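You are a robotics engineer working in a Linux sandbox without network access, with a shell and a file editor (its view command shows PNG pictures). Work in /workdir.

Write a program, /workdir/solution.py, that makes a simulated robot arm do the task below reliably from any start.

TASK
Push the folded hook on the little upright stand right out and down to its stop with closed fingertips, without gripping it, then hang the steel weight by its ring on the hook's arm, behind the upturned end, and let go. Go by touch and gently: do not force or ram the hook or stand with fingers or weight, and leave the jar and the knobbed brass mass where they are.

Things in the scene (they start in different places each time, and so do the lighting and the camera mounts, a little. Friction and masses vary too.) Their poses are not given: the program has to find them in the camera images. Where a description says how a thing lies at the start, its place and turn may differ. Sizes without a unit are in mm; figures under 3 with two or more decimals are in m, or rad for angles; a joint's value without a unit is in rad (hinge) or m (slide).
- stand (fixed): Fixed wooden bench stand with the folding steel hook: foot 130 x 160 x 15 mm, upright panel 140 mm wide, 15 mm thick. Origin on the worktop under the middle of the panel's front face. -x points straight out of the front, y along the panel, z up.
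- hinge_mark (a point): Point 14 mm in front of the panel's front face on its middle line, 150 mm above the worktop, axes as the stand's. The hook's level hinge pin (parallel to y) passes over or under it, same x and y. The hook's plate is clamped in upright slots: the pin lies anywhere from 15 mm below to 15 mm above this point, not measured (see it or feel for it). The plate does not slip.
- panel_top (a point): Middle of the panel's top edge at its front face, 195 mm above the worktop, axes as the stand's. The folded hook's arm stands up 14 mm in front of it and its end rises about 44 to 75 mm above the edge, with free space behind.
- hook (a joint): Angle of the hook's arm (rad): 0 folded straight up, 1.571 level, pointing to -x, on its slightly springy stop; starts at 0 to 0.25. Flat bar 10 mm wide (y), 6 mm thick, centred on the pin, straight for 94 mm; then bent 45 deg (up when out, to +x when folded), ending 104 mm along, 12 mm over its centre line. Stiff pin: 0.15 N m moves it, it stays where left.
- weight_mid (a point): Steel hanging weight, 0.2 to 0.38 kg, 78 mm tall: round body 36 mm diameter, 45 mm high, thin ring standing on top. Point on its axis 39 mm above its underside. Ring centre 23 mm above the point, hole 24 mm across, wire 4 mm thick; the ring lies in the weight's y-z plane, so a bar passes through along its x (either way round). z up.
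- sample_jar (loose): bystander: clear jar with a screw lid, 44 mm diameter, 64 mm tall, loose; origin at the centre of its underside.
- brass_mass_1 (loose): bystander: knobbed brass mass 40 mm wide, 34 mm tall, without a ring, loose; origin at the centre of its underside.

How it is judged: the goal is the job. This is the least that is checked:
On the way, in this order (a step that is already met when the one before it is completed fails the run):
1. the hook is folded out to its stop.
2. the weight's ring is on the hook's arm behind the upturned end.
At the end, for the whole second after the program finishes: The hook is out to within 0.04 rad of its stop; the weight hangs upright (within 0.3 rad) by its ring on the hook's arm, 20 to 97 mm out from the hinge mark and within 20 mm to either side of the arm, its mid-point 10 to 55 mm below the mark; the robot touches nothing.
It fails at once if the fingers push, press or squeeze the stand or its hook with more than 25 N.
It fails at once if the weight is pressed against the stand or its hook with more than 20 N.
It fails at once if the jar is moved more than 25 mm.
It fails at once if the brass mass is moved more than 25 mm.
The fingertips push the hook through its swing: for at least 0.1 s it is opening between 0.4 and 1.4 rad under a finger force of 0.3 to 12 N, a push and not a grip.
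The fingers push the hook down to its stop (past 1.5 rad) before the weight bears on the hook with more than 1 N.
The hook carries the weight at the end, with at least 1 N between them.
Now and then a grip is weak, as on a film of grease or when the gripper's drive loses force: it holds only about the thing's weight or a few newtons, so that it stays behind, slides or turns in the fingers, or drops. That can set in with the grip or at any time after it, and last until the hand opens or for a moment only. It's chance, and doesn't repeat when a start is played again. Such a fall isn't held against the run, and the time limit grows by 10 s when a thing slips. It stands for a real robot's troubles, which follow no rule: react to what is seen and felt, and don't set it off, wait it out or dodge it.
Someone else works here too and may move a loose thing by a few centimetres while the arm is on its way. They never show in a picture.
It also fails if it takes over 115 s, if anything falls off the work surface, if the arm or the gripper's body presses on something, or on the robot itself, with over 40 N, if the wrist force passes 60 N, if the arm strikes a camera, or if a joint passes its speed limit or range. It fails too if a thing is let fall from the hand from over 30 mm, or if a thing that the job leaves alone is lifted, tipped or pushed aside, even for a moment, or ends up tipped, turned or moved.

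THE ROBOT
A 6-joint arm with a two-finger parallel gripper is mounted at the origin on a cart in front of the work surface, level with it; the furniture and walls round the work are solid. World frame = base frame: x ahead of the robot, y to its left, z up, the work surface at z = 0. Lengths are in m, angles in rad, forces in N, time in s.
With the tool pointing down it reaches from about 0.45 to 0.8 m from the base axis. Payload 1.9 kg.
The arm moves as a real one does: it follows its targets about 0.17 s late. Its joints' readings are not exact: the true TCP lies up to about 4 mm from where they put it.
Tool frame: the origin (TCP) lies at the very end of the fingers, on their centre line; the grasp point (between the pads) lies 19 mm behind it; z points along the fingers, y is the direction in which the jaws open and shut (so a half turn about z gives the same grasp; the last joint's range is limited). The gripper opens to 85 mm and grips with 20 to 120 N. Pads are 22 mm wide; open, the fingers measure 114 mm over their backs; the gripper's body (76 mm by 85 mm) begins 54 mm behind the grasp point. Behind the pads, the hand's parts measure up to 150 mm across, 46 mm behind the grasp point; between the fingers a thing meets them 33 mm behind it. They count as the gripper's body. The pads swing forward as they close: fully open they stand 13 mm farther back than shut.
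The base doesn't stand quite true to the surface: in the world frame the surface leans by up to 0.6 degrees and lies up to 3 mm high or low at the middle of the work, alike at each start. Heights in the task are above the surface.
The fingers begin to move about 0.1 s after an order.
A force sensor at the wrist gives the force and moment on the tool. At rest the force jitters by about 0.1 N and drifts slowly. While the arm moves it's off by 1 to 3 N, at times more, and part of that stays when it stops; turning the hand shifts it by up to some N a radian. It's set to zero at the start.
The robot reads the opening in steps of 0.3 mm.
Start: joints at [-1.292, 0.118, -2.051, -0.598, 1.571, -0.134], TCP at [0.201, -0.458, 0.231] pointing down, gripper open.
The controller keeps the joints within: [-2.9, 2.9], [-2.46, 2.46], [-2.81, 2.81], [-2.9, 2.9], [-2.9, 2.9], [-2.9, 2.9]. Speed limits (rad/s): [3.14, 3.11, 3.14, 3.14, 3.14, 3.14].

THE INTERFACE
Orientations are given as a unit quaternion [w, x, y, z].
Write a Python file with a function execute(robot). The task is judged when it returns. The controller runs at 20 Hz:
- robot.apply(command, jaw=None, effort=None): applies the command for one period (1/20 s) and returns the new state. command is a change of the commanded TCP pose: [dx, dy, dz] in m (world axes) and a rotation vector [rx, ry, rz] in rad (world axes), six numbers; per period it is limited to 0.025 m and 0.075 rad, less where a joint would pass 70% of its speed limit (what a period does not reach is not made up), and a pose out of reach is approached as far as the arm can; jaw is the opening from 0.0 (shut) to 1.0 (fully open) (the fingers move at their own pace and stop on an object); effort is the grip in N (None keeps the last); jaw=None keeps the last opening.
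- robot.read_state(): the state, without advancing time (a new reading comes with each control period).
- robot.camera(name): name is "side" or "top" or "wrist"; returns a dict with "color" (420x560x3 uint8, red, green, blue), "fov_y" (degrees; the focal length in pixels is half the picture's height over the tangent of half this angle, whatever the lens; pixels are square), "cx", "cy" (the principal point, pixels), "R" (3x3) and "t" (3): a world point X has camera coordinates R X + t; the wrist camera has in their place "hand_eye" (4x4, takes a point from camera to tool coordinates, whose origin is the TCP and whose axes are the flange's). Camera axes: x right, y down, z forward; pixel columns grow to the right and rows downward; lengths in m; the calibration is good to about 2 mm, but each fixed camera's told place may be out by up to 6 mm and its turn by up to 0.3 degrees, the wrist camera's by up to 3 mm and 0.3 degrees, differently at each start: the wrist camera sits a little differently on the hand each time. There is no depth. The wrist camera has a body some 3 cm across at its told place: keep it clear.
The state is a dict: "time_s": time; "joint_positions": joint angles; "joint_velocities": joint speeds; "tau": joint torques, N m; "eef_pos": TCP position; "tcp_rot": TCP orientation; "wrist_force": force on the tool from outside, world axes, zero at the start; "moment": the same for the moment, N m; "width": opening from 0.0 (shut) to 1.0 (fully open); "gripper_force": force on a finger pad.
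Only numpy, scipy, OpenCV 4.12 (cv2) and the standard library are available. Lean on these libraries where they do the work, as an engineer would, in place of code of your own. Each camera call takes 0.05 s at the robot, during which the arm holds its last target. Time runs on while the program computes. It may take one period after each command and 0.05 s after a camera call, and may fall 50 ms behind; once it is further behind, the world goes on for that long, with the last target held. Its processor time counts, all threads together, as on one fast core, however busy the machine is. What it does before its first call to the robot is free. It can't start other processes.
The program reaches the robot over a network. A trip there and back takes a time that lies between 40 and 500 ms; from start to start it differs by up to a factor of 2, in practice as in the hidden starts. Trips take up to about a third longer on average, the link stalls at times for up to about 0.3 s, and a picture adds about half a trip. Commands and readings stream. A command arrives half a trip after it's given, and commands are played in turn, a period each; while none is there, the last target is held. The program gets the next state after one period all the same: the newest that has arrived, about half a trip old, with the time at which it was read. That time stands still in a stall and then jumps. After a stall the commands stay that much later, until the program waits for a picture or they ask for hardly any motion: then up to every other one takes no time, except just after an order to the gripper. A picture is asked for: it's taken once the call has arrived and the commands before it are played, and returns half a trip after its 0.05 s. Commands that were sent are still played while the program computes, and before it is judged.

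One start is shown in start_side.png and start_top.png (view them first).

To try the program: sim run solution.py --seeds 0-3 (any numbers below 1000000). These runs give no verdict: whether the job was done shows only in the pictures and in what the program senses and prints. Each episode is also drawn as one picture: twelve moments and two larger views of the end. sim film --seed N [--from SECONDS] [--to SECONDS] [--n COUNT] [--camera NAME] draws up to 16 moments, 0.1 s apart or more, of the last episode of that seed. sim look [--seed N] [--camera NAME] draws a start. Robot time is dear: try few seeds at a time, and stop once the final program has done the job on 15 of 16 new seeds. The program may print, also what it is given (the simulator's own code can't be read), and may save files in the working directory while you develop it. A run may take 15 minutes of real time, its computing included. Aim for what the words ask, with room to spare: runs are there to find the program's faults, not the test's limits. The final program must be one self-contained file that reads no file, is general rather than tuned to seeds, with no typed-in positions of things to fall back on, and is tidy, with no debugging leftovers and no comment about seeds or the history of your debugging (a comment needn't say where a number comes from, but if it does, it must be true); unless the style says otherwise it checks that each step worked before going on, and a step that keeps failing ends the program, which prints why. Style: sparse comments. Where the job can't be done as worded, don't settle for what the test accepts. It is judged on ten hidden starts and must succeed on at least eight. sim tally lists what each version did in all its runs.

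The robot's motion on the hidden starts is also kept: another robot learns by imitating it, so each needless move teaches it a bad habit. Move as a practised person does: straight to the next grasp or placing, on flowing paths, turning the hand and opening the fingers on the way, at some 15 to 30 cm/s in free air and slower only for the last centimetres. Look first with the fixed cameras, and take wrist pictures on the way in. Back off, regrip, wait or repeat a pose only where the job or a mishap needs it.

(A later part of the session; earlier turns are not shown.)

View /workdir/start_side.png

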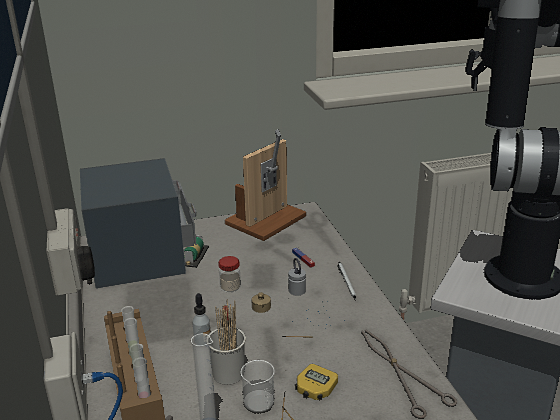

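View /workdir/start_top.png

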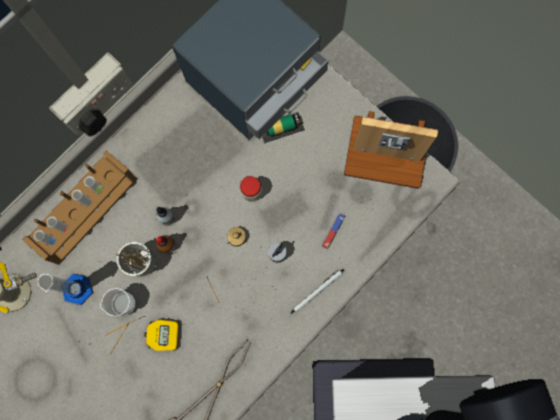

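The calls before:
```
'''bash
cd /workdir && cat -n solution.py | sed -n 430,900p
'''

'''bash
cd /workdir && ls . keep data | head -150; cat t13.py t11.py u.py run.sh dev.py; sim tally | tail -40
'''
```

```text
   430	    return best[1:] if best[0] > 1.1 else None
   431	
   432	
   433	def fit_ring(view, start, lean):
   434	    return fit_edges(view, ring_model(view), start, [0.01, 0.01, 0.005, 0.3, lean, lean], (4, 3, 2, 2), True)
   435	
   436	
   437	def face_on(view, ring):
   438	    """Whether the hole shows. Edge-on, a ring looks like any dark bar."""
   439	    return abs(posed(ring)[1][:, 0] @ unit(view.eye - ring[:3])) > 0.19
   440	
   441	
   442	def standing_ring(view, allowed):
   443	    """The ring of the weight standing on the bench, or None."""
   444	    best, best_rank = None, 0.0
   445	    for score, start in distinct_best(*ring_scores(view, allowed), 4, 0.008):
   446	        ring, quality = fit_ring(view, start, 0.02)
   447	        rank = (quality > (0.5 if face_on(view, ring) else 0.62)) * (quality + face_on(view, ring))
   448	        if rank > best_rank:
   449	            best, best_rank = ring, rank
   450	        if rank > 1.8:
   451	            break
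   452	    return best
   453	
   454	
   455	def ring_near(view, expected, shifts):
   456	    """The ring, moved by about one of the shifts (in its own axes) from where it is expected, or None."""
   457	    shifts, starts = shifts @ posed(expected)[1].T, []
   458	    for yaw, pitch in itertools.product((-0.4, -0.2, 0, 0.2, 0.4), (-0.25, 0, 0.25)):
   459	        start = expected + [0, 0, 0, yaw, 0, pitch]
   460	        points, across, _ = ring_model(view)(start)
   461	        scores = best_match(view, (points[::2] + shifts[:, None], across[::2]), True)
   462	        starts.append((scores.max(), start + np.r_[shifts[scores.argmax()], 0, 0, 0]))
   463	    ring, quality = fit_ring(view, max(starts, key=lambda item: item[0])[1], 0.1)
   464	    return ring if quality > 0.55 else None
   465	
   466	
   467	def room_maps(view, stand):
   468	    """Pixels from each place in the top picture to the nearest bulky thing, and to any thing but the stand."""
   469	    bench = np.median(view.tones[::8, ::8].reshape(-1, 3), 0)
   470	    odd = (np.linalg.norm(cv2.blur(view.tones, (3, 3))[..., 1:] - bench[1:], axis=2) > 0.2).astype(np.uint8)
   471	    odd = cv2.morphologyEx(odd, cv2.MORPH_CLOSE, np.ones((5, 5), np.uint8))
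   472	    odd = cv2.morphologyEx(odd, cv2.MORPH_OPEN, np.ones((7, 7), np.uint8))
   473	    origin, rot = posed(stand)
   474	    outline = view.project(np.vstack([box.corners() for box in WOOD]) @ rot.T + origin)
   475	    cv2.fillConvexPoly(odd, cv2.convexHull(outline.astype(np.int32)), 0)
   476	    _, labels, stats, _ = cv2.connectedComponentsWithStats(odd)
   477	    bulky = (labels > 0) & (stats[labels, cv2.CC_STAT_AREA] > 3000)
   478	    vivid = (np.linalg.norm(view.tones[..., 1:] - bench[1:], axis=2) > 0.45).astype(np.uint8)
   479	    small = cv2.morphologyEx(vivid, cv2.MORPH_OPEN, cv2.getStructuringElement(cv2.MORPH_ELLIPSE, (11, 11))) & odd
   480	    return [cv2.distanceTransform((mask == 0).astype(np.uint8), cv2.DIST_L2, 3) for mask in (bulky, small)]
   481	
   482	
   483	# ---------------------------------------------------------------- the arm
   484	
   485	SHOULDER_Z, UPPER_ARM, FOREARM, WRIST_LINK, TOOL, SIDESTEP = 0.264, 0.357, 0.290, 0.214, 0.224, 0.067
   486	
   487	# Balls that cover the hand, in tool coordinates: x, y, z, radius. The first is the wrist camera.
   488	HAND = MM * np.array([(80, -18, -142, 18), (0, 0, -95, 42), (0, 0, -135, 42), (0, 0, -175, 44), (0, 0, -220, 46),
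   489	                      (0, 44, -62, 20), (0, -44, -62, 20), (0, 30, -22, 14), (0, -30, -22, 14)])
   490	
   491	
   492	def curve(*controls):
   493	    """A smooth path from the first point to the last, drawn towards those between."""
   494	    degree = min(2, len(controls) - 1)
   495	    knots = np.r_[[0] * degree, np.linspace(0, 1, len(controls) - degree + 1), [1] * degree]
   496	    return BSpline(knots, np.array(controls), degree)(np.linspace(0, 1, 60 * len(controls)))
   497	
   498	
   499	def hand_rot(attitude):
   500	    """Fingers down, the camera's side towards yaw and raised by tilt; attitude is (yaw, tilt) or rows of them."""
   501	    return Rotation.from_euler("ZY", np.multiply(attitude, [1, -1])).as_matrix() * [1, -1, -1]
   502	
   503	
   504	def joints(tcp, rot):
   505	    """The arm's joint angles for rows of tool poses, and the place of its fourth joint."""
   506	    wrist = tcp - TOOL * rot[..., 2]
   507	    base = np.arctan2(wrist[:, 1], wrist[:, 0]) - np.arcsin(SIDESTEP / np.hypot(*wrist[:, :2].T).clip(SIDESTEP))
   508	    ahead = np.c_[np.cos(base), np.sin(base), 0 * base]
   509	    left = np.cross(Z, ahead)
   510	    link = unit(np.cross(rot[..., 2], left))
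   511	    fourth = wrist - WRIST_LINK * link
   512	    out, up = (fourth * ahead).sum(1), fourth[:, 2] - SHOULDER_Z
   513	    bend = np.arccos(((out ** 2 + up ** 2 - UPPER_ARM ** 2 - FOREARM ** 2) / (2 * UPPER_ARM * FOREARM)).clip(-1, 1))
   514	    shoulder = np.arctan2(out, up) - np.arctan2(FOREARM * np.sin(bend), UPPER_ARM + FOREARM * np.cos(bend))
   515	    pitch = np.arctan2((link * ahead).sum(1), link[:, 2]) - shoulder - bend
   516	    roll = np.arccos((rot[..., 2] * left).sum(1))
   517	    spin = np.arctan2(-(link * rot[..., 1]).sum(1), (link * rot[..., 0]).sum(1))
   518	    return np.c_[base, shoulder, -bend, pitch, roll, spin], fourth
   519	
   520	
   521	def reachable(tcps, attitudes):
   522	    """Whether the arm takes all these poses with room in its joints and its wrist well off the bench."""
   523	    q, fourth = joints(np.array(tcps), hand_rot(attitudes))
   524	    return np.all((q[:, 2] > -2.72) & (q[:, 2] < -0.5) & (np.abs(q[:, 4] - np.pi / 2) < 1.12) & (np.abs(q[:, 5]) < 2.8)
   525	                  & (fourth[:, 2] > 0.13) & (np.hypot(*fourth[:, :2].T) > 0.15))
   526	
   527	
   528	def ways_up(tcp, attitude):
   529	    """Places passed when rising from tcp, straight up or after backing off along the fingers."""
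   530	    back = tcp - 0.08 * hand_rot(attitude)[:, 2]
   531	    return np.vstack([np.linspace(low, np.r_[low[:2], OVER_ALL], 8) for low in (tcp, (tcp + back) / 2, back)])
   532	
   533	
   534	def neutral_yaw(point):
   535	    """The hand's yaw over a point when its last joint is at zero."""
   536	    return np.arctan2(point[1], point[0]) - np.arcsin(SIDESTEP / np.hypot(point[0], point[1]))
   537	
   538	
   539	def half_turns_off(angle):
   540	    return (angle + np.pi / 2) % np.pi - np.pi / 2
   541	
   542	
   543	def timetable(path, attitudes, limits):
   544	    """Rows of position and attitude, one for each period, that run along a path from rest to rest."""
   545	    gaps = np.linalg.norm(np.diff(path, axis=0), axis=1) + 1e-9
   546	    bend = np.linalg.norm(np.diff(unit(np.diff(path, axis=0)), axis=0), axis=1) / gaps[1:]
   547	    joint_steps = np.abs(np.diff(np.unwrap(joints(path, hand_rot(attitudes))[0], axis=0), axis=0)).max(1)
   548	    least_times = np.maximum(joint_steps / JOINT_RATE, np.linalg.norm(np.diff(attitudes, axis=0), axis=1) / TURN_RATE)
   549	    speed = np.minimum(limits, np.sqrt(ACCELERATION / (np.r_[0, bend, 0] + 1e-6)))
   550	    speed = np.minimum(speed, np.r_[gaps / (least_times + 1e-9), 0]).clip(0.001)
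   551	    speed[[0, -1]] = 0
   552	    for i in range(1, len(speed)):
   553	        speed[i] = min(speed[i], np.sqrt(speed[i - 1] ** 2 + 2 * ACCELERATION * gaps[i - 1]))
   554	    for i in range(len(speed) - 2, -1, -1):
   555	        speed[i] = min(speed[i], np.sqrt(speed[i + 1] ** 2 + 2 * ACCELERATION * gaps[i]))
   556	    times = np.r_[0, np.cumsum(2 * gaps / (speed[1:] + speed[:-1]))]
   557	    ticks = np.arange(PERIOD, times[-1] + PERIOD, PERIOD)
   558	    return np.transpose([np.interp(ticks, times, column) for column in np.c_[path, attitudes].T])
   559	
   560	
   561	class Arm:
   562	    def __init__(self, robot):
   563	        self.robot = robot
   564	        self.state = robot.read_state()
   565	        self.target, self.target_rot = self.pose()
   566	        self.attitude = np.array([np.arctan2(self.target_rot[1, 0], self.target_rot[0, 0]), 0.0])
   567	        self.jaw = FULL_OPENING
   568	        self.stalled = 0
   569	        self.camera_shift, quality = camera_offset(robot.camera("wrist"))
   570	        if quality < 0.4:
   571	            raise Failure("the wrist camera does not show the open pads")
   572	
   573	    def pose(self):
   574	        quat = np.roll(self.state["tcp_rot"], -1)
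   575	        return np.array(self.state["eef_pos"]), Rotation.from_quat(quat).as_matrix()
   576	
   577	    @property
   578	    def force(self):
   579	        return np.array(self.state["wrist_force"])
   580	
   581	    @property
   582	    def opening(self):
   583	        return self.state["width"] * FULL_OPENING
   584	
   585	    def empty(self):
   586	        return self.opening < PINCH + 3 * MM
   587	
   588	    def step(self, shift=(0, 0, 0)):
   589	        rot = hand_rot(self.attitude)
   590	        command = np.r_[shift, Rotation.from_matrix(rot @ self.target_rot.T).as_rotvec()]
   591	        before = self.state["time_s"]
   592	        self.state = self.robot.apply(command, self.jaw / FULL_OPENING, GRIP)
   593	        self.stalled = self.stalled + 1 if self.state["time_s"] == before else 0
   594	        self.target, self.target_rot = self.target + shift, rot
   595	
   596	    def follow(self, path, speed, attitude=None, turning=(0.0, 1.0), jaw=None, jaw_from=0.0, watch=None):
   597	        """Run along a path, turning over the given share of it. Gives up as soon as watch() is true."""
   598	        along = np.r_[0, np.cumsum(np.linalg.norm(np.diff(path, axis=0), axis=1))]
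   599	        u = np.interp(along / along[-1], turning, (0, 1))
   600	        change = np.zeros(2) if attitude is None else attitude - self.attitude
   601	        for row in timetable(path, self.attitude + np.outer(u * u * (3 - 2 * u), change), speed):
   602	            if jaw is not None and np.linalg.norm(row[:3] - path[0]) >= jaw_from:
   603	                self.jaw = jaw
   604	            self.attitude = row[3:]
   605	            self.step(row[:3] - self.target)
   606	            if watch and watch():
   607	                return False
   608	        return True
   609	
   610	    def pushed(self, limit):
   611	        rest = self.force
   612	        return lambda: np.linalg.norm(self.force - rest) > limit
   613	
   614	    def wait(self, done, seconds):
   615	        for _ in range(int(seconds / PERIOD)):
   616	            if done():
   617	                return True
   618	            self.step()
   619	        return done()
   620	
   621	    def let_go(self, jaw):
   622	        self.jaw = jaw
   623	        self.step(MM * Z)
   624	        if not self.wait(lambda: self.opening > jaw - 8 * MM, 2.0):
   625	            raise Failure("the fingers do not open")
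   626	
   627	    def feel_down(self, direction, depth, rise, ceiling):
   628	        """Creep down until the upward force grows by rise or passes ceiling. Gives that height, or None."""
   629	        floor, recent = self.target[2] - depth, []
   630	        while self.target[2] > floor:
   631	            self.step(direction * CREEP * PERIOD * (self.stalled < 2))
   632	            recent.append(self.force[2])
   633	            grown = len(recent) > 6 and min(recent[-2:]) - np.median(recent[-14:-3]) > rise
   634	            if grown or recent[-1] > ceiling:
   635	                return self.state["eef_pos"][2]
   636	        return None
   637	
   638	    def settled(self):
   639	        return (np.linalg.norm(self.state["eef_pos"] - self.target) < 3 * MM
   640	                and np.abs(self.state["joint_velocities"]).max() < 0.15)
   641	
   642	    def look(self):
   643	        self.wait(self.settled, 1.5)
   644	        shot = self.robot.camera("wrist")
   645	        self.state = self.robot.read_state()
   646	        position, rot = self.pose()
   647	        # The controller drops what a period does not reach, so the target is checked against the arm.
   648	        if np.linalg.norm(position - self.target) > 3 * MM:
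   649	            self.target = position
   650	        if Rotation.from_matrix(rot @ self.target_rot.T).magnitude() > 0.02:
   651	            self.target_rot = rot
   652	        hand_eye = np.asarray(shot["hand_eye"])
   653	        return View(shot, rot @ hand_eye[:3, :3], position + rot @ (hand_eye[:3, 3] + self.camera_shift))
   654	
   655	    def clear_of_fingers(self, view, points):
   656	        position, rot = self.pose()
   657	        half = self.opening / 2 / MM
   658	        fingers = [Box((-18, low, -90), (15, low + 50, 2), 99) for low in (half - 4, -half - 46)]
   659	        return unhidden(fingers, (points - position) @ rot, (view.eye - position) @ rot)
   660	
   661	
   662	# ---------------------------------------------------------------- the job
   663	
   664	class Job:
   665	    def __init__(self, robot):
   666	        self.robot = robot
   667	        self.top, self.side = View(robot.camera("top")), View(robot.camera("side"))
   668	        self.arm = Arm(robot)
   669	        self.stand = find_stand(self.top)
   670	        self.room = room_maps(self.top, self.stand)
   671	        places = weights_from_above(self.top)
   672	        if not places:
   673	            raise Failure("the weight is not to be seen")
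   674	        self.guess = self.free_place = places[0][1]
   675	        self.tried = []
   676	        self.pin, self.skew = PIN_Z, 0.0
   677	
   678	    def at(self, x, y, z):
   679	        origin, rot = posed(self.stand)
   680	        return origin + rot @ [x, y, z]
   681	
   682	    def local(self, points):
   683	        origin, rot = posed(self.stand)
   684	        return (points - origin) @ rot
   685	
   686	    def run(self):
   687	        if not (self.fold_out(again=False) or self.fold_out(again=True)):
   688	            raise Failure("the hook's stop was not felt")
   689	        for _ in range(6):
   690	            ring = self.sight_weight()
   691	            if ring is None:
   692	                self.guess = self.search_bench()
   693	            elif self.grasp(ring) and self.carry() and self.hang():
   694	                return
   695	            else:
   696	                print("The weight is not on the hook yet; looking for it again.")
   697	        raise Failure("the weight keeps being lost")
   698	
   699	    def go_beside_stand(self, jaw):
   700	        arm, goal = self.arm, self.at(-0.06, -0.125, 0.285)
   701	        if self.local(arm.target)[1] < -0.25:
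   702	            via = [(arm.target + goal) / 2 * [1.1, 1.1, 1]]
   703	        else:
   704	            via = [np.r_[arm.target[:2], 0.3], goal + 0.015 * Z]
   705	        arm.follow(curve(arm.target, *via, goal), FAST, [self.stand[3], 0], jaw=jaw)
   706	
   707	    def survey_stand(self, again):
   708	        """Fix the stand's pose and the pin's height from close by, and with them the top camera's place."""
   709	        self.go_beside_stand(0.0)
   710	        close = self.arm.look()
   711	        if self.arm.opening > 3 * MM:
   712	            raise Failure("the fingers do not close")
   713	        shifts = grid(span(0.016, 0.002), span(0.016, 0.002), [0])
   714	        rough = self.at(0, 0, 0.1)
   715	        self.stand, quality = refine_stand(close, self.stand, shifts)
   716	        if quality < 0.45:
   717	            raise Failure("the stand does not show clearly in the wrist picture")
   718	        error = (self.at(0, 0, 0.1) - rough) * [1, 1, 0]
   719	        self.top.eye = self.top.eye + error
   720	        self.guess = self.free_place = self.guess + np.r_[error, 0, 0, 0]
   721	        side = View(self.robot.camera("side")) if again else self.side
   722	        shifts = grid(span(0.02, 0.002), span(0.02, 0.002), [0]) @ side.rot.T
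   723	        self.pin = find_hook([(close, self.stand), (side, refine_stand(side, self.stand, shifts)[0])],
   724	                             1.6 if again else 0.29)
   725	
   726	    def fold_out(self, again):
   727	        """Come in behind the hook, sweep its arc with the fingertips' edge and feel for the stop."""
   728	        self.survey_stand(again)
   729	        arm, level = self.arm, self.pin + PUSH_RADIUS
   730	        arc = np.array([self.at(*(turn(Y, -a) @ [BAR_HALF, 0, PUSH_RADIUS] + [PIN_X + PAD_HALF, 0, self.pin]))
   731	                        for a in np.linspace(0, np.pi / 2 - FEEL_FROM / PUSH_RADIUS, 200)])
   732	        approach = curve(arm.target, self.at(0.04, -0.07, level + 0.035), self.at(0.04, 0, level),
   733	                         self.at(0.018, 0, level), arc[0])[:-1]
   734	        speed = np.r_[np.minimum(FAST, SWING + 3 * np.linalg.norm(approach - arc[0], axis=1) - 0.02),
   735	                      np.minimum(SWING, 1.5 * CREEP + 4 * (arc[:, 2] - arc[-1, 2]))]
   736	        rest = arm.force
   737	        if arm.follow(np.vstack([approach, arc]), speed, [self.stand[3], 0], (0, 0.4), watch=arm.pushed(9)):
   738	            # Stroking outwards keeps friction from stiffening the contact.
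   739	            touch = arm.feel_down(-Z - posed(self.stand)[1][:, 0], 0.011, 2.0, rest[2] + 6)
   740	        else:
   741	            touch = arm.state["eef_pos"][2]
   742	        expected = self.at(PIN_X - PUSH_RADIUS, 0, self.pin + BAR_HALF)[2]
   743	        if touch is None or abs(touch - expected) > 0.008:
   744	            print("The hook's stop was not felt where it was seen.")
   745	            return False
   746	        self.pin += touch - expected
   747	        return True
   748	
   749	    def crowding(self, tcps, rot):
   750	        """The clearance that the hand lacks at these places, from fixed and from loose things."""
   751	        balls = tcps[:, None] + HAND[:, :3] @ rot.T
   752	        hook = Box((-121, -6, self.pin / MM - 4), (0, 6, self.pin / MM + 13), 99)
   753	        gaps = [box.distance(self.local(balls)) for box in (*WOOD, hook)]
   754	        bulky, small = (np.nan_to_num(sample(room, self.top.project(balls * [1, 1, 0] + z * Z)))
   755	                        * self.top.eye[2] / self.top.focal for room, z in zip(self.room, (0.0, 0.05)))
   756	        fixed = np.min([*gaps, np.hypot(bulky, (balls[..., 2] - TALL).clip(0))], 0)
   757	        loose = np.hypot(small, (balls[..., 2] - LOW).clip(0))
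   758	        return max(0.0, 0.01 - (fixed - HAND[:, 3]).min()), max(0.0, 0.003 - (loose - HAND[:, 3]).min())
   759	
   760	    def plan_grasp(self, ring):
   761	        """TCP and attitude that turn the hand least while keeping it clear, and the clearance it lacks."""
   762	        near = self.stand[3] + half_turns_off(ring[3] - self.stand[3])
   763	        bearing = neutral_yaw(ring)
   764	        plans = []
   765	        for tilt, half_turn, skew in itertools.product((0, 0.26), (0, np.pi, -np.pi), (0, 0.15, -0.15, 0.3, -0.3)):
   766	            yaw = near + half_turn + skew
   767	            rot = hand_rot([yaw, tilt])
   768	            tcp = ring[:3] + (BODY_H - RING_Z - 0.007) * Z + (RING_OVER_TCP + BODY_H - RING_Z - 0.007) * rot[:, 2]
   769	            cost = 0.4 * abs(yaw - self.arm.attitude[0]) + 0.15 * abs(yaw - self.stand[3]) + 3 * abs(skew) + 8 * tilt
   770	            if abs(yaw - bearing) < 2.75 and all(cost < plan[0] for plan in plans) and reachable([tcp], [[yaw, tilt]]):
   771	                fixed, loose = self.crowding(np.linspace(tcp, tcp - 0.12 * rot[:, 2], 7), rot)
   772	                plans.append((cost + 500 * fixed + 150 * loose, tcp, [yaw, tilt], fixed))
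   773	        if not plans:
   774	            raise Failure("the weight is out of reach")
   775	        return min(plans, key=lambda plan: plan[0])[1:]
   776	
   777	    def sight_weight(self):
   778	        """Move over the weight, turned to grasp it, and look where it is now. Gives its ring, or None."""
   779	        arm = self.arm
   780	        for _ in range(2):
   781	            yaw = self.plan_grasp(self.guess)[1][0]
   782	            x, y, z = self.local(self.guess[:3] + 0.055 * Z)
   783	            goal = self.at(x, max(y, 0.035), self.pin + 0.03) if x > -0.19 and abs(y) < 0.085 else self.at(x, y, z)
   784	            controls = [arm.target, goal]
   785	            if np.linalg.norm((goal - arm.target)[:2]) > 0.07 or arm.target[2] < goal[2] - 0.03:
   786	                up = np.r_[arm.target[:2], max(self.pin + 0.048, 0.19, arm.target[2])]
   787	                controls[1:1] = [up, np.r_[goal[:2] + 0.25 * (up - goal)[:2], max(0.19, up[2] - 0.02)]]
   788	            arm.follow(curve(*controls), FAST, [yaw, 0], jaw=READY, jaw_from=0.025)
   789	            view = arm.look()
   790	            ring = standing_ring(view, lambda c: (np.linalg.norm((c - self.guess[:3])[:, :2], axis=1) < 0.08)
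   791	                                 & (WOOD[1].distance(self.local(c) * [1, 1, 0]) > BODY_R)
   792	                                 & arm.clear_of_fingers(view, c + RING_R * Z))
   793	            if ring is None:
   794	                return None
   795	            self.guess = ring
   796	            if face_on(view, ring) and abs(self.plan_grasp(ring)[1][0] - yaw) < 0.8:
   797	                return ring
   798	        return None
   799	
   800	    def search_bench(self):
   801	        """With the arm aside, find the weight from above, standing it up if it has toppled."""
   802	        print("The weight is not where it was expected; looking from above.")
   803	        self.go_beside_stand(READY)
   804	        self.tried.append(self.guess[:2])
   805	
   806	        def allowed(points):
   807	            return (np.linalg.norm(points - self.guess[:3], axis=1) < 0.45) & (self.local(points)[:, 1] > -0.14)
   808	
   809	        lying = None
   810	        for _ in range(8):
   811	            view = View(self.robot.camera("top"), self.top.rot, self.top.eye)
   812	            self.room = room_maps(view, self.stand)
   813	            places = weights_from_above(view, lambda c: in_reach(c) & allowed(c))
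   814	            for score, ring in places:
   815	                if score > 0.85 and np.linalg.norm(self.tried - ring[:2], axis=1).min() > 0.008:
   816	                    return ring
   817	            earlier, lying = lying, lying_weight(view, self.top, allowed)
   818	            if lying is None:
   819	                if not places:
   820	                    raise Failure("the weight is not to be seen on the bench")
   821	                return places[0][1]
   822	            if earlier is not None and np.linalg.norm(lying[0] - earlier[0]) < 0.003:
   823	                return self.stand_up(*lying)
   824	        raise Failure("the toppled weight does not come to rest")
   825	
   826	    def plan_righting(self, middle, heading):
   827	        """A leaning grasp of the toppled weight and a leaning release that has it (nearly) upright."""
   828	        hold = middle + 0.005 * turn(Z, heading)[:, 0]
   829	        bearing = neutral_yaw(hold)
   830	        yaw = bearing + np.clip((heading - bearing + np.pi) % (2 * np.pi) - np.pi, -2.72, 2.72)
   831	        plans = []
   832	        for lean, spot, new_yaw in itertools.product((0.78, 0.6, 0.4, 0.2, 0.0), (hold, self.free_place),
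   833	                                                     bearing + span(2.6, 0.26)):
   834	            pick, put = np.array([yaw, -lean]), np.array([new_yaw, min(np.pi / 2 - lean, 1.2)])
   835	            short = np.pi / 2 - lean - put[1]
   836	            height = (BODY_H / 2 + 0.005) * np.cos(short) + BODY_R * np.sin(short)
   837	            start = hold + 0.007 * hand_rot(pick)[:, 2]
   838	            end = np.r_[spot[:2], height] + 0.007 * hand_rot(put)[:, 2]
   839	            aloft = np.linspace(start, end, 7) * [1, 1, 0] + OVER_ALL * Z
   840	            if reachable([start, *aloft, end], [pick, *np.linspace(pick, put, 7), put]):
   841	                lack = sum(self.crowding(ways_up(start, pick), hand_rot(pick))
   842	                           + self.crowding(ways_up(end, put), hand_rot(put)))
   843	                cost = 500 * lack + 0.3 * abs(new_yaw - yaw) + 2 * put[1] + 5 * short + 3 * np.linalg.norm(end - start)
   844	                plans.append((cost, lack, start, pick, end, put))
   845	        if not plans or min(plan[1] for plan in plans) > 0.015:
   846	            raise Failure("there is no room to stand the toppled weight up")
   847	        return min(plans, key=lambda plan: plan[0])[2:]
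   848	
   849	    def stand_up(self, middle, heading):
   850	        """Gives the place where the weight should be standing afterwards."""
   851	        print("The weight has toppled; standing it up.")
   852	        arm = self.arm
   853	        start, pick, end, put = self.plan_righting(middle, heading)
   854	        ready = start - 0.086 * hand_rot(pick)[:, 2]
   855	        arm.follow(curve(arm.target, np.r_[ready[:2], arm.target[2]], np.r_[ready[:2], OVER_ALL], ready),
   856	                   CARRY, pick, (0.05, 0.7), jaw=WIDE)
   857	        spot = start
   858	        if self.close_on(start, pick) and arm.follow(curve(arm.target, np.r_[start[:2], OVER_ALL]), CARRY,
   859	                                                     watch=arm.empty):
   860	            arm.follow(curve(arm.target, np.r_[end[:2], OVER_ALL - 0.02]), CARRY, put)
   861	            self.set_down(curve(arm.target, end + 0.005 * Z), 0.016)
   862	            spot = end - 0.007 * hand_rot(put)[:, 2]
   863	        self.step_back()
   864	        return np.r_[spot[:2], RING_Z, arm.attitude[0], 0, 0]
   865	
   866	    def set_down(self, path, depth):
   867	        arm = self.arm
   868	        speed = np.minimum(CARRY, 0.008 + 3 * np.linalg.norm(path - path[-1], axis=1))
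   869	        if arm.follow(path, speed, watch=lambda: arm.empty() or arm.force[2] > 6):
   870	            if arm.feel_down(-2 * Z, depth, 1.5, arm.force[2] + 6) is None and not arm.empty():
   871	                raise Failure("the bench is not felt under the weight")
   872	
   873	    def step_back(self):
   874	        arm = self.arm
   875	        arm.let_go(WIDE)
   876	        back = arm.target - 0.08 * hand_rot(arm.attitude)[:, 2]
   877	        arm.follow(curve(arm.target, back, np.r_[back[:2], OVER_ALL]), CARRY, [arm.attitude[0], 0], (0.45, 1))
   878	
   879	    def put_back(self):
   880	        print("The weight sits badly in the hand; putting it back for a new grasp.")
   881	        arm, place = self.arm, self.free_place
   882	        yaw = self.plan_grasp(place)[1][0]
   883	        x, y, _ = self.local(place[:3])
   884	        if arm.follow(curve(arm.target, self.at(min(x, -0.175), 0.4 * y, 0.16), np.r_[place[:2], 0.16]), CARRY,
   885	                      [yaw, 0], watch=lambda: not self.holding()):
   886	            self.set_down(curve(arm.target, np.r_[place[:2], 0.075]), 0.055)
   887	            self.guess = np.r_[place[:3], yaw - self.skew, 0, 0]
   888	        self.step_back()
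   889	
   890	    def grasp(self, ring):
   891	        tcp, attitude, lack = self.plan_grasp(ring)
   892	        if lack > 0.012:
   893	            raise Failure("there is no room for the hand where the weight stands")
   894	        self.skew = half_turns_off(attitude[0] - ring[3])
   895	        if self.local(ring[:3])[1] > 0.1:
   896	            self.free_place = ring
   897	        return self.close_on(tcp, attitude)
   898	
   899	    def close_on(self, tcp, attitude):
   900	        arm, back = self.arm, -hand_rot(attitude)[:, 2]
```

```text
.:
F
a.png
b.png
bad.py
cap.py
data
delay
dev.py
drop.py
explore.py
explore2.py
keep
m_side0.png
m_side1.png
m_top0.png
m_top1.png
mont.py
motion.py
percep.py
pics
rect.py
run.sh
show.py
solution.py
start_side.png
start_top.png
t1.py
t10.py
t11.py
t12.py
t13.py
t2.py
t3.py
t4.py
t5.py
t6.py
t7.py
t8.py
t9.py
tr.py
u.py
v0.py
v1.py
v_a.py

data:
ex0.pkl
ex1.pkl
r0.pkl
r1.pkl
r10.pkl
r11.pkl
r12.pkl
r13.pkl
r14.pkl
r15.pkl
r16.pkl
r17.pkl
r18.pkl
r19.pkl
r2.pkl
r20.pkl
r21.pkl
r22.pkl
r23.pkl
r24.pkl
r25.pkl
r26.pkl
r27.pkl
r28.pkl
r29.pkl
r3.pkl
r30.pkl
r31.pkl
r32.pkl
r33.pkl
r4.pkl
r5.pkl
r6.pkl
r7.pkl
r8.pkl
r9.pkl
s0.pkl
s1.pkl
s10.pkl
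s11.pkl
s12.pkl
s13.pkl
s14.pkl
s15.pkl
s16.pkl
s17.pkl
s18.pkl
s19.pkl
s2.pkl
s20.pkl
s21.pkl
s22.pkl
s23.pkl
s3.pkl
s34.pkl
s35.pkl
s36.pkl
s37.pkl
s38.pkl
s39.pkl
s4.pkl
s40.pkl
s41.pkl
s42.pkl
s43.pkl
s44.pkl
s45.pkl
s46.pkl
s47.pkl
s48.pkl
s49.pkl
s5.pkl
s50.pkl
s51.pkl
s52.pkl
s53.pkl
s54.pkl
s55.pkl
s56.pkl
s57.pkl
s58.pkl
s59.pkl
s6.pkl
s60.pkl
s61.pkl
s62.pkl
s63.pkl
s64.pkl
s65.pkl
s66.pkl
s67.pkl
s68.pkl
s69.pkl
s7.pkl
s70.pkl
s71.pkl
s72.pkl
s73.pkl
s8.pkl
s9.pkl

keep:
r25.pkl
from u import *
from scipy.optimize import minimize
src=open('solution.py').read().replace("    scores = scores + rim.mean(1) - 2","    return centres,np.c_[scores,rim.mean(1),np.sort(rim,1)[:,:8].mean(1),tint,clutter(centres),dimness,face.std(1),np.sort(inner[...,0],1)[:,10:].std(1),np.tanh(np.abs(inner-outer)[...,0]/.3).mean(1)]\n    scores = scores + rim.mean(1) - 2"); G={}; exec(src,G)
T=[(k,pickle.load(open(f'data/s{k}.pkl','rb'))['top'],None) for k in [*range(24),*range(34,74)]]
for k,t,p in ((30,46.0,(.377,.09)),(31,46.9,(.476,-.04))):
    S=pickle.load(open(f'keep/r{k}.pkl','rb'))[1]; T.append((k,[s[1] for s in S if abs(s[2]['time_s']-t)<.1][0],p))
F=[];St=[]
for k,top,p in T:
    v=View(top); al=lambda c:in_reach(c)&(c[:,1]>-.08)
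    if p is None: p=weights_from_above(v,al)[0][1][:2]; St.append(np.r_[k,find_stand(v)[[0,1,3]]])
    c,f=G['weights_from_above'](v,al); f=np.nan_to_num(f,nan=0); d=np.linalg.norm(c[:,:2]-p,axis=1); F.append((f[d<.008],f[d>.03]))
St=np.array(St); print(St[np.argsort(St[:,2])[[0,1,-3,-2,-1]]])
def ev(w):
    a=np.array([[(p@w).max() if len(p) else -9,(n@w).max()] for p,n in F]); return a
for w in ([1,1,0,-2,-2,-2,-2,0,0],[1,1,0,-4,-2,-2,0,-2,0],[1,1,.5,-4,-2,-2,0,-2,0],[1,1,1,-4,-2,-2,0,-1,0],[1,1,1,-6,-2,-2,0,-2,0],[1,1,1,-6,-1,-2,0,-2,0],[1,1,1,-6,-3,-2,0,-2,0],[1,2,0,-6,-2,-2,0,-2,0],[.5,1,1,-6,-2,-2,0,-2,0],[1,1,1,-6,-2,-1,0,-4,0]):
    a=ev(np.array(w)); print(w,'min true %.2f max false %.2f'%(a[:-2,0].min(),a[:-2,1].max()),np.sort(a[:-2,0]-a[:-2,1])[:4].round(2),a[-2:].round(2).tolist())
k=int(St[St[:,2].argmax(),0]); v=View(pickle.load(open(f'data/s{k}.pkl','rb'))['top']); P,_,seen=wood_model(v)(find_stand(v)); cv2.imwrite('a.png',dots(v,P[seen()],2))
from u import *
import u
ims=[]
for k in (25,30,31,32,33):
    log,S=pickle.load(open(f'keep/r{k}.pkl','rb')); V0=View(S[0][1]); st=find_stand(V0); o,R=posed(st); last=0
    for s in S[3:]:
        if s[0]!='top' : continue
        if s[2]['time_s']<last+5 and k!=33: continue
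        last=s[2]['time_s']; v=View(s[1]); al=lambda p:(((p-o)@R)[:,1]>-.14)&(np.linalg.norm(p-[.42,.1,0],axis=1)<.45)
        t=time.time(); r=lying_weight(v,V0,al); print(k,round(last,1),r,round(time.time()-t,2),[(round(float(a),2),b[:2]) for a,b in weights_from_above(v,al)])
        im=cv2.resize(v.rgb[120:300,280:460,::-1],None,fx=2,fy=2,interpolation=cv2.INTER_CUBIC).copy()
        if r is not None:
            a,b=((v.project(np.array([r[0],r[0]+.054*turn(Z,r[1])[:,0]]))-[280,120])*2).astype(int); cv2.circle(im,tuple(a),3,(0,0,255),-1); cv2.circle(im,tuple(b),2,(0,255,0),-1)
        cv2.putText(im,f'{k} {last:.0f}',(3,15),0,.5,(0,255,255),1); ims.append(im)
ims+=[ims[0]*0]*(-len(ims)%5)
cv2.imwrite('a.png',np.vstack([np.hstack(ims[i:i+5]) for i in range(0,len(ims),5)]))
from solution import *
import solution,pickle,time
np.set_printoptions(precision=4,suppress=True,linewidth=200,legacy='1.25')
def load(k):
    log,S=pickle.load(open(f'data/r{k}.pkl','rb')); off=camera_offset(S[2][1])[0]
    return log,S,[wv(s,off) if s[0]=='wrist' else View(s[1]) for s in S]
def wv(s,off):
    q=s[2]['tcp_rot']; R=Rotation.from_quat([*q[1:],q[0]]).as_matrix(); H=s[1]['hand_eye']
    return View(s[1],R@H[:3,:3],s[2]['eef_pos']+R@(H[:3,3]+off))
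def dots(v,P,k=3,im=None,col=(0,255,0)):
    if im is None: im=cv2.resize(cv2.convertScaleAbs(v.rgb[...,::-1],alpha=1.2),None,fx=k,fy=k,interpolation=cv2.INTER_CUBIC)
    for u in v.project(P):
        if np.abs(u).max()<2000: cv2.circle(im,tuple(((u+.5)*k-.5).round().astype(int)),1,col,-1)
    return im
def crop(im,u,h=250):
    u=u.astype(int); return cv2.copyMakeBorder(im,h,h,h,h,0)[u[1]:u[1]+2*h,u[0]:u[0]+2*h]
#!/bin/bash
P=${P:-dev.py}
for s in "$@"; do sim run $P --seeds $s | grep -v '^1 run'; mv data/last.pkl data/r$s.pkl; done
import sys,pickle,os,numpy as np,time
sys.path.insert(0,'/workdir'); sys.dont_write_bytecode=True
import solution
np.set_printoptions(precision=4,suppress=True,linewidth=200,legacy='1.25')
class Rec:
    def __init__(s,r): s.r=r; s.log=[]; s.shots=[]; s.p=np.array(r.read_state()['eef_pos']); s.notes=[]
    def apply(s,c,jaw=None,effort=None):
        st=s.r.apply(c,jaw,effort); s.p=s.p+c[:3]; s.log.append((s.p,jaw,st)); return st
    def read_state(s): return s.r.read_state()
    def camera(s,n):
        c=s.r.camera(n); s.shots.append((n,c,s.r.read_state())); return c
def execute(robot):
    r=Rec(robot)
    def spy(o,n):
        f=getattr(o,n)
        def g(*a,**k):
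            x=f(*a,**k); print('%.1f'%robot.read_state()['time_s'],n,x); return x
        setattr(o,n,g)
    for n in ('standing_ring','ring_near','lying_weight','find_hook'): spy(solution,n)
    for n in ('plan_righting',): spy(solution.Job,n)
    spy(solution.Arm,'feel_down')
    try: solution.execute(r)
    finally:
        pickle.dump((r.log,r.shots),open('/workdir/data/last.pkl','wb'))
version 1, cap.py: 66 runs, on seeds 0-23,34-73; peak wrist force 0 N, highest fall 0 mm, largest shift of a thing to be left alone 0 mm
version 2, explore.py: 1 runs, on seeds 0; peak wrist force 1 N, highest fall 0 mm, largest shift of a thing to be left alone 0 mm
version 3, explore2.py: 1 runs, on seeds 0; peak wrist force 40 N, highest fall 0 mm, largest shift of a thing to be left alone 0 mm
version 4, dev.py: 8 runs, on seeds 0-6; peak wrist force 40 N, highest fall 0 mm, largest shift of a thing to be left alone 0 mm
version 5, dev.py: 20 runs, on seeds 1,7-24; peak wrist force 12 N, highest fall 0 mm, largest shift of a thing to be left alone 0 mm
version 6, drop.py: 4 runs, on seeds 25-27; peak wrist force 11 N, highest fall 75 mm, largest shift of a thing to be left alone 20 mm
version 7, drop.py: 9 runs, on seeds 25,27,29-33; peak wrist force 69 N, highest fall 85 mm, largest shift of a thing to be left alone 23 mm
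version 8, bad.py: 1 runs, on seeds 28; peak wrist force 21 N, highest fall 0 mm, largest shift of a thing to be left alone 0 mm
The program as it stands hasn't run.
```

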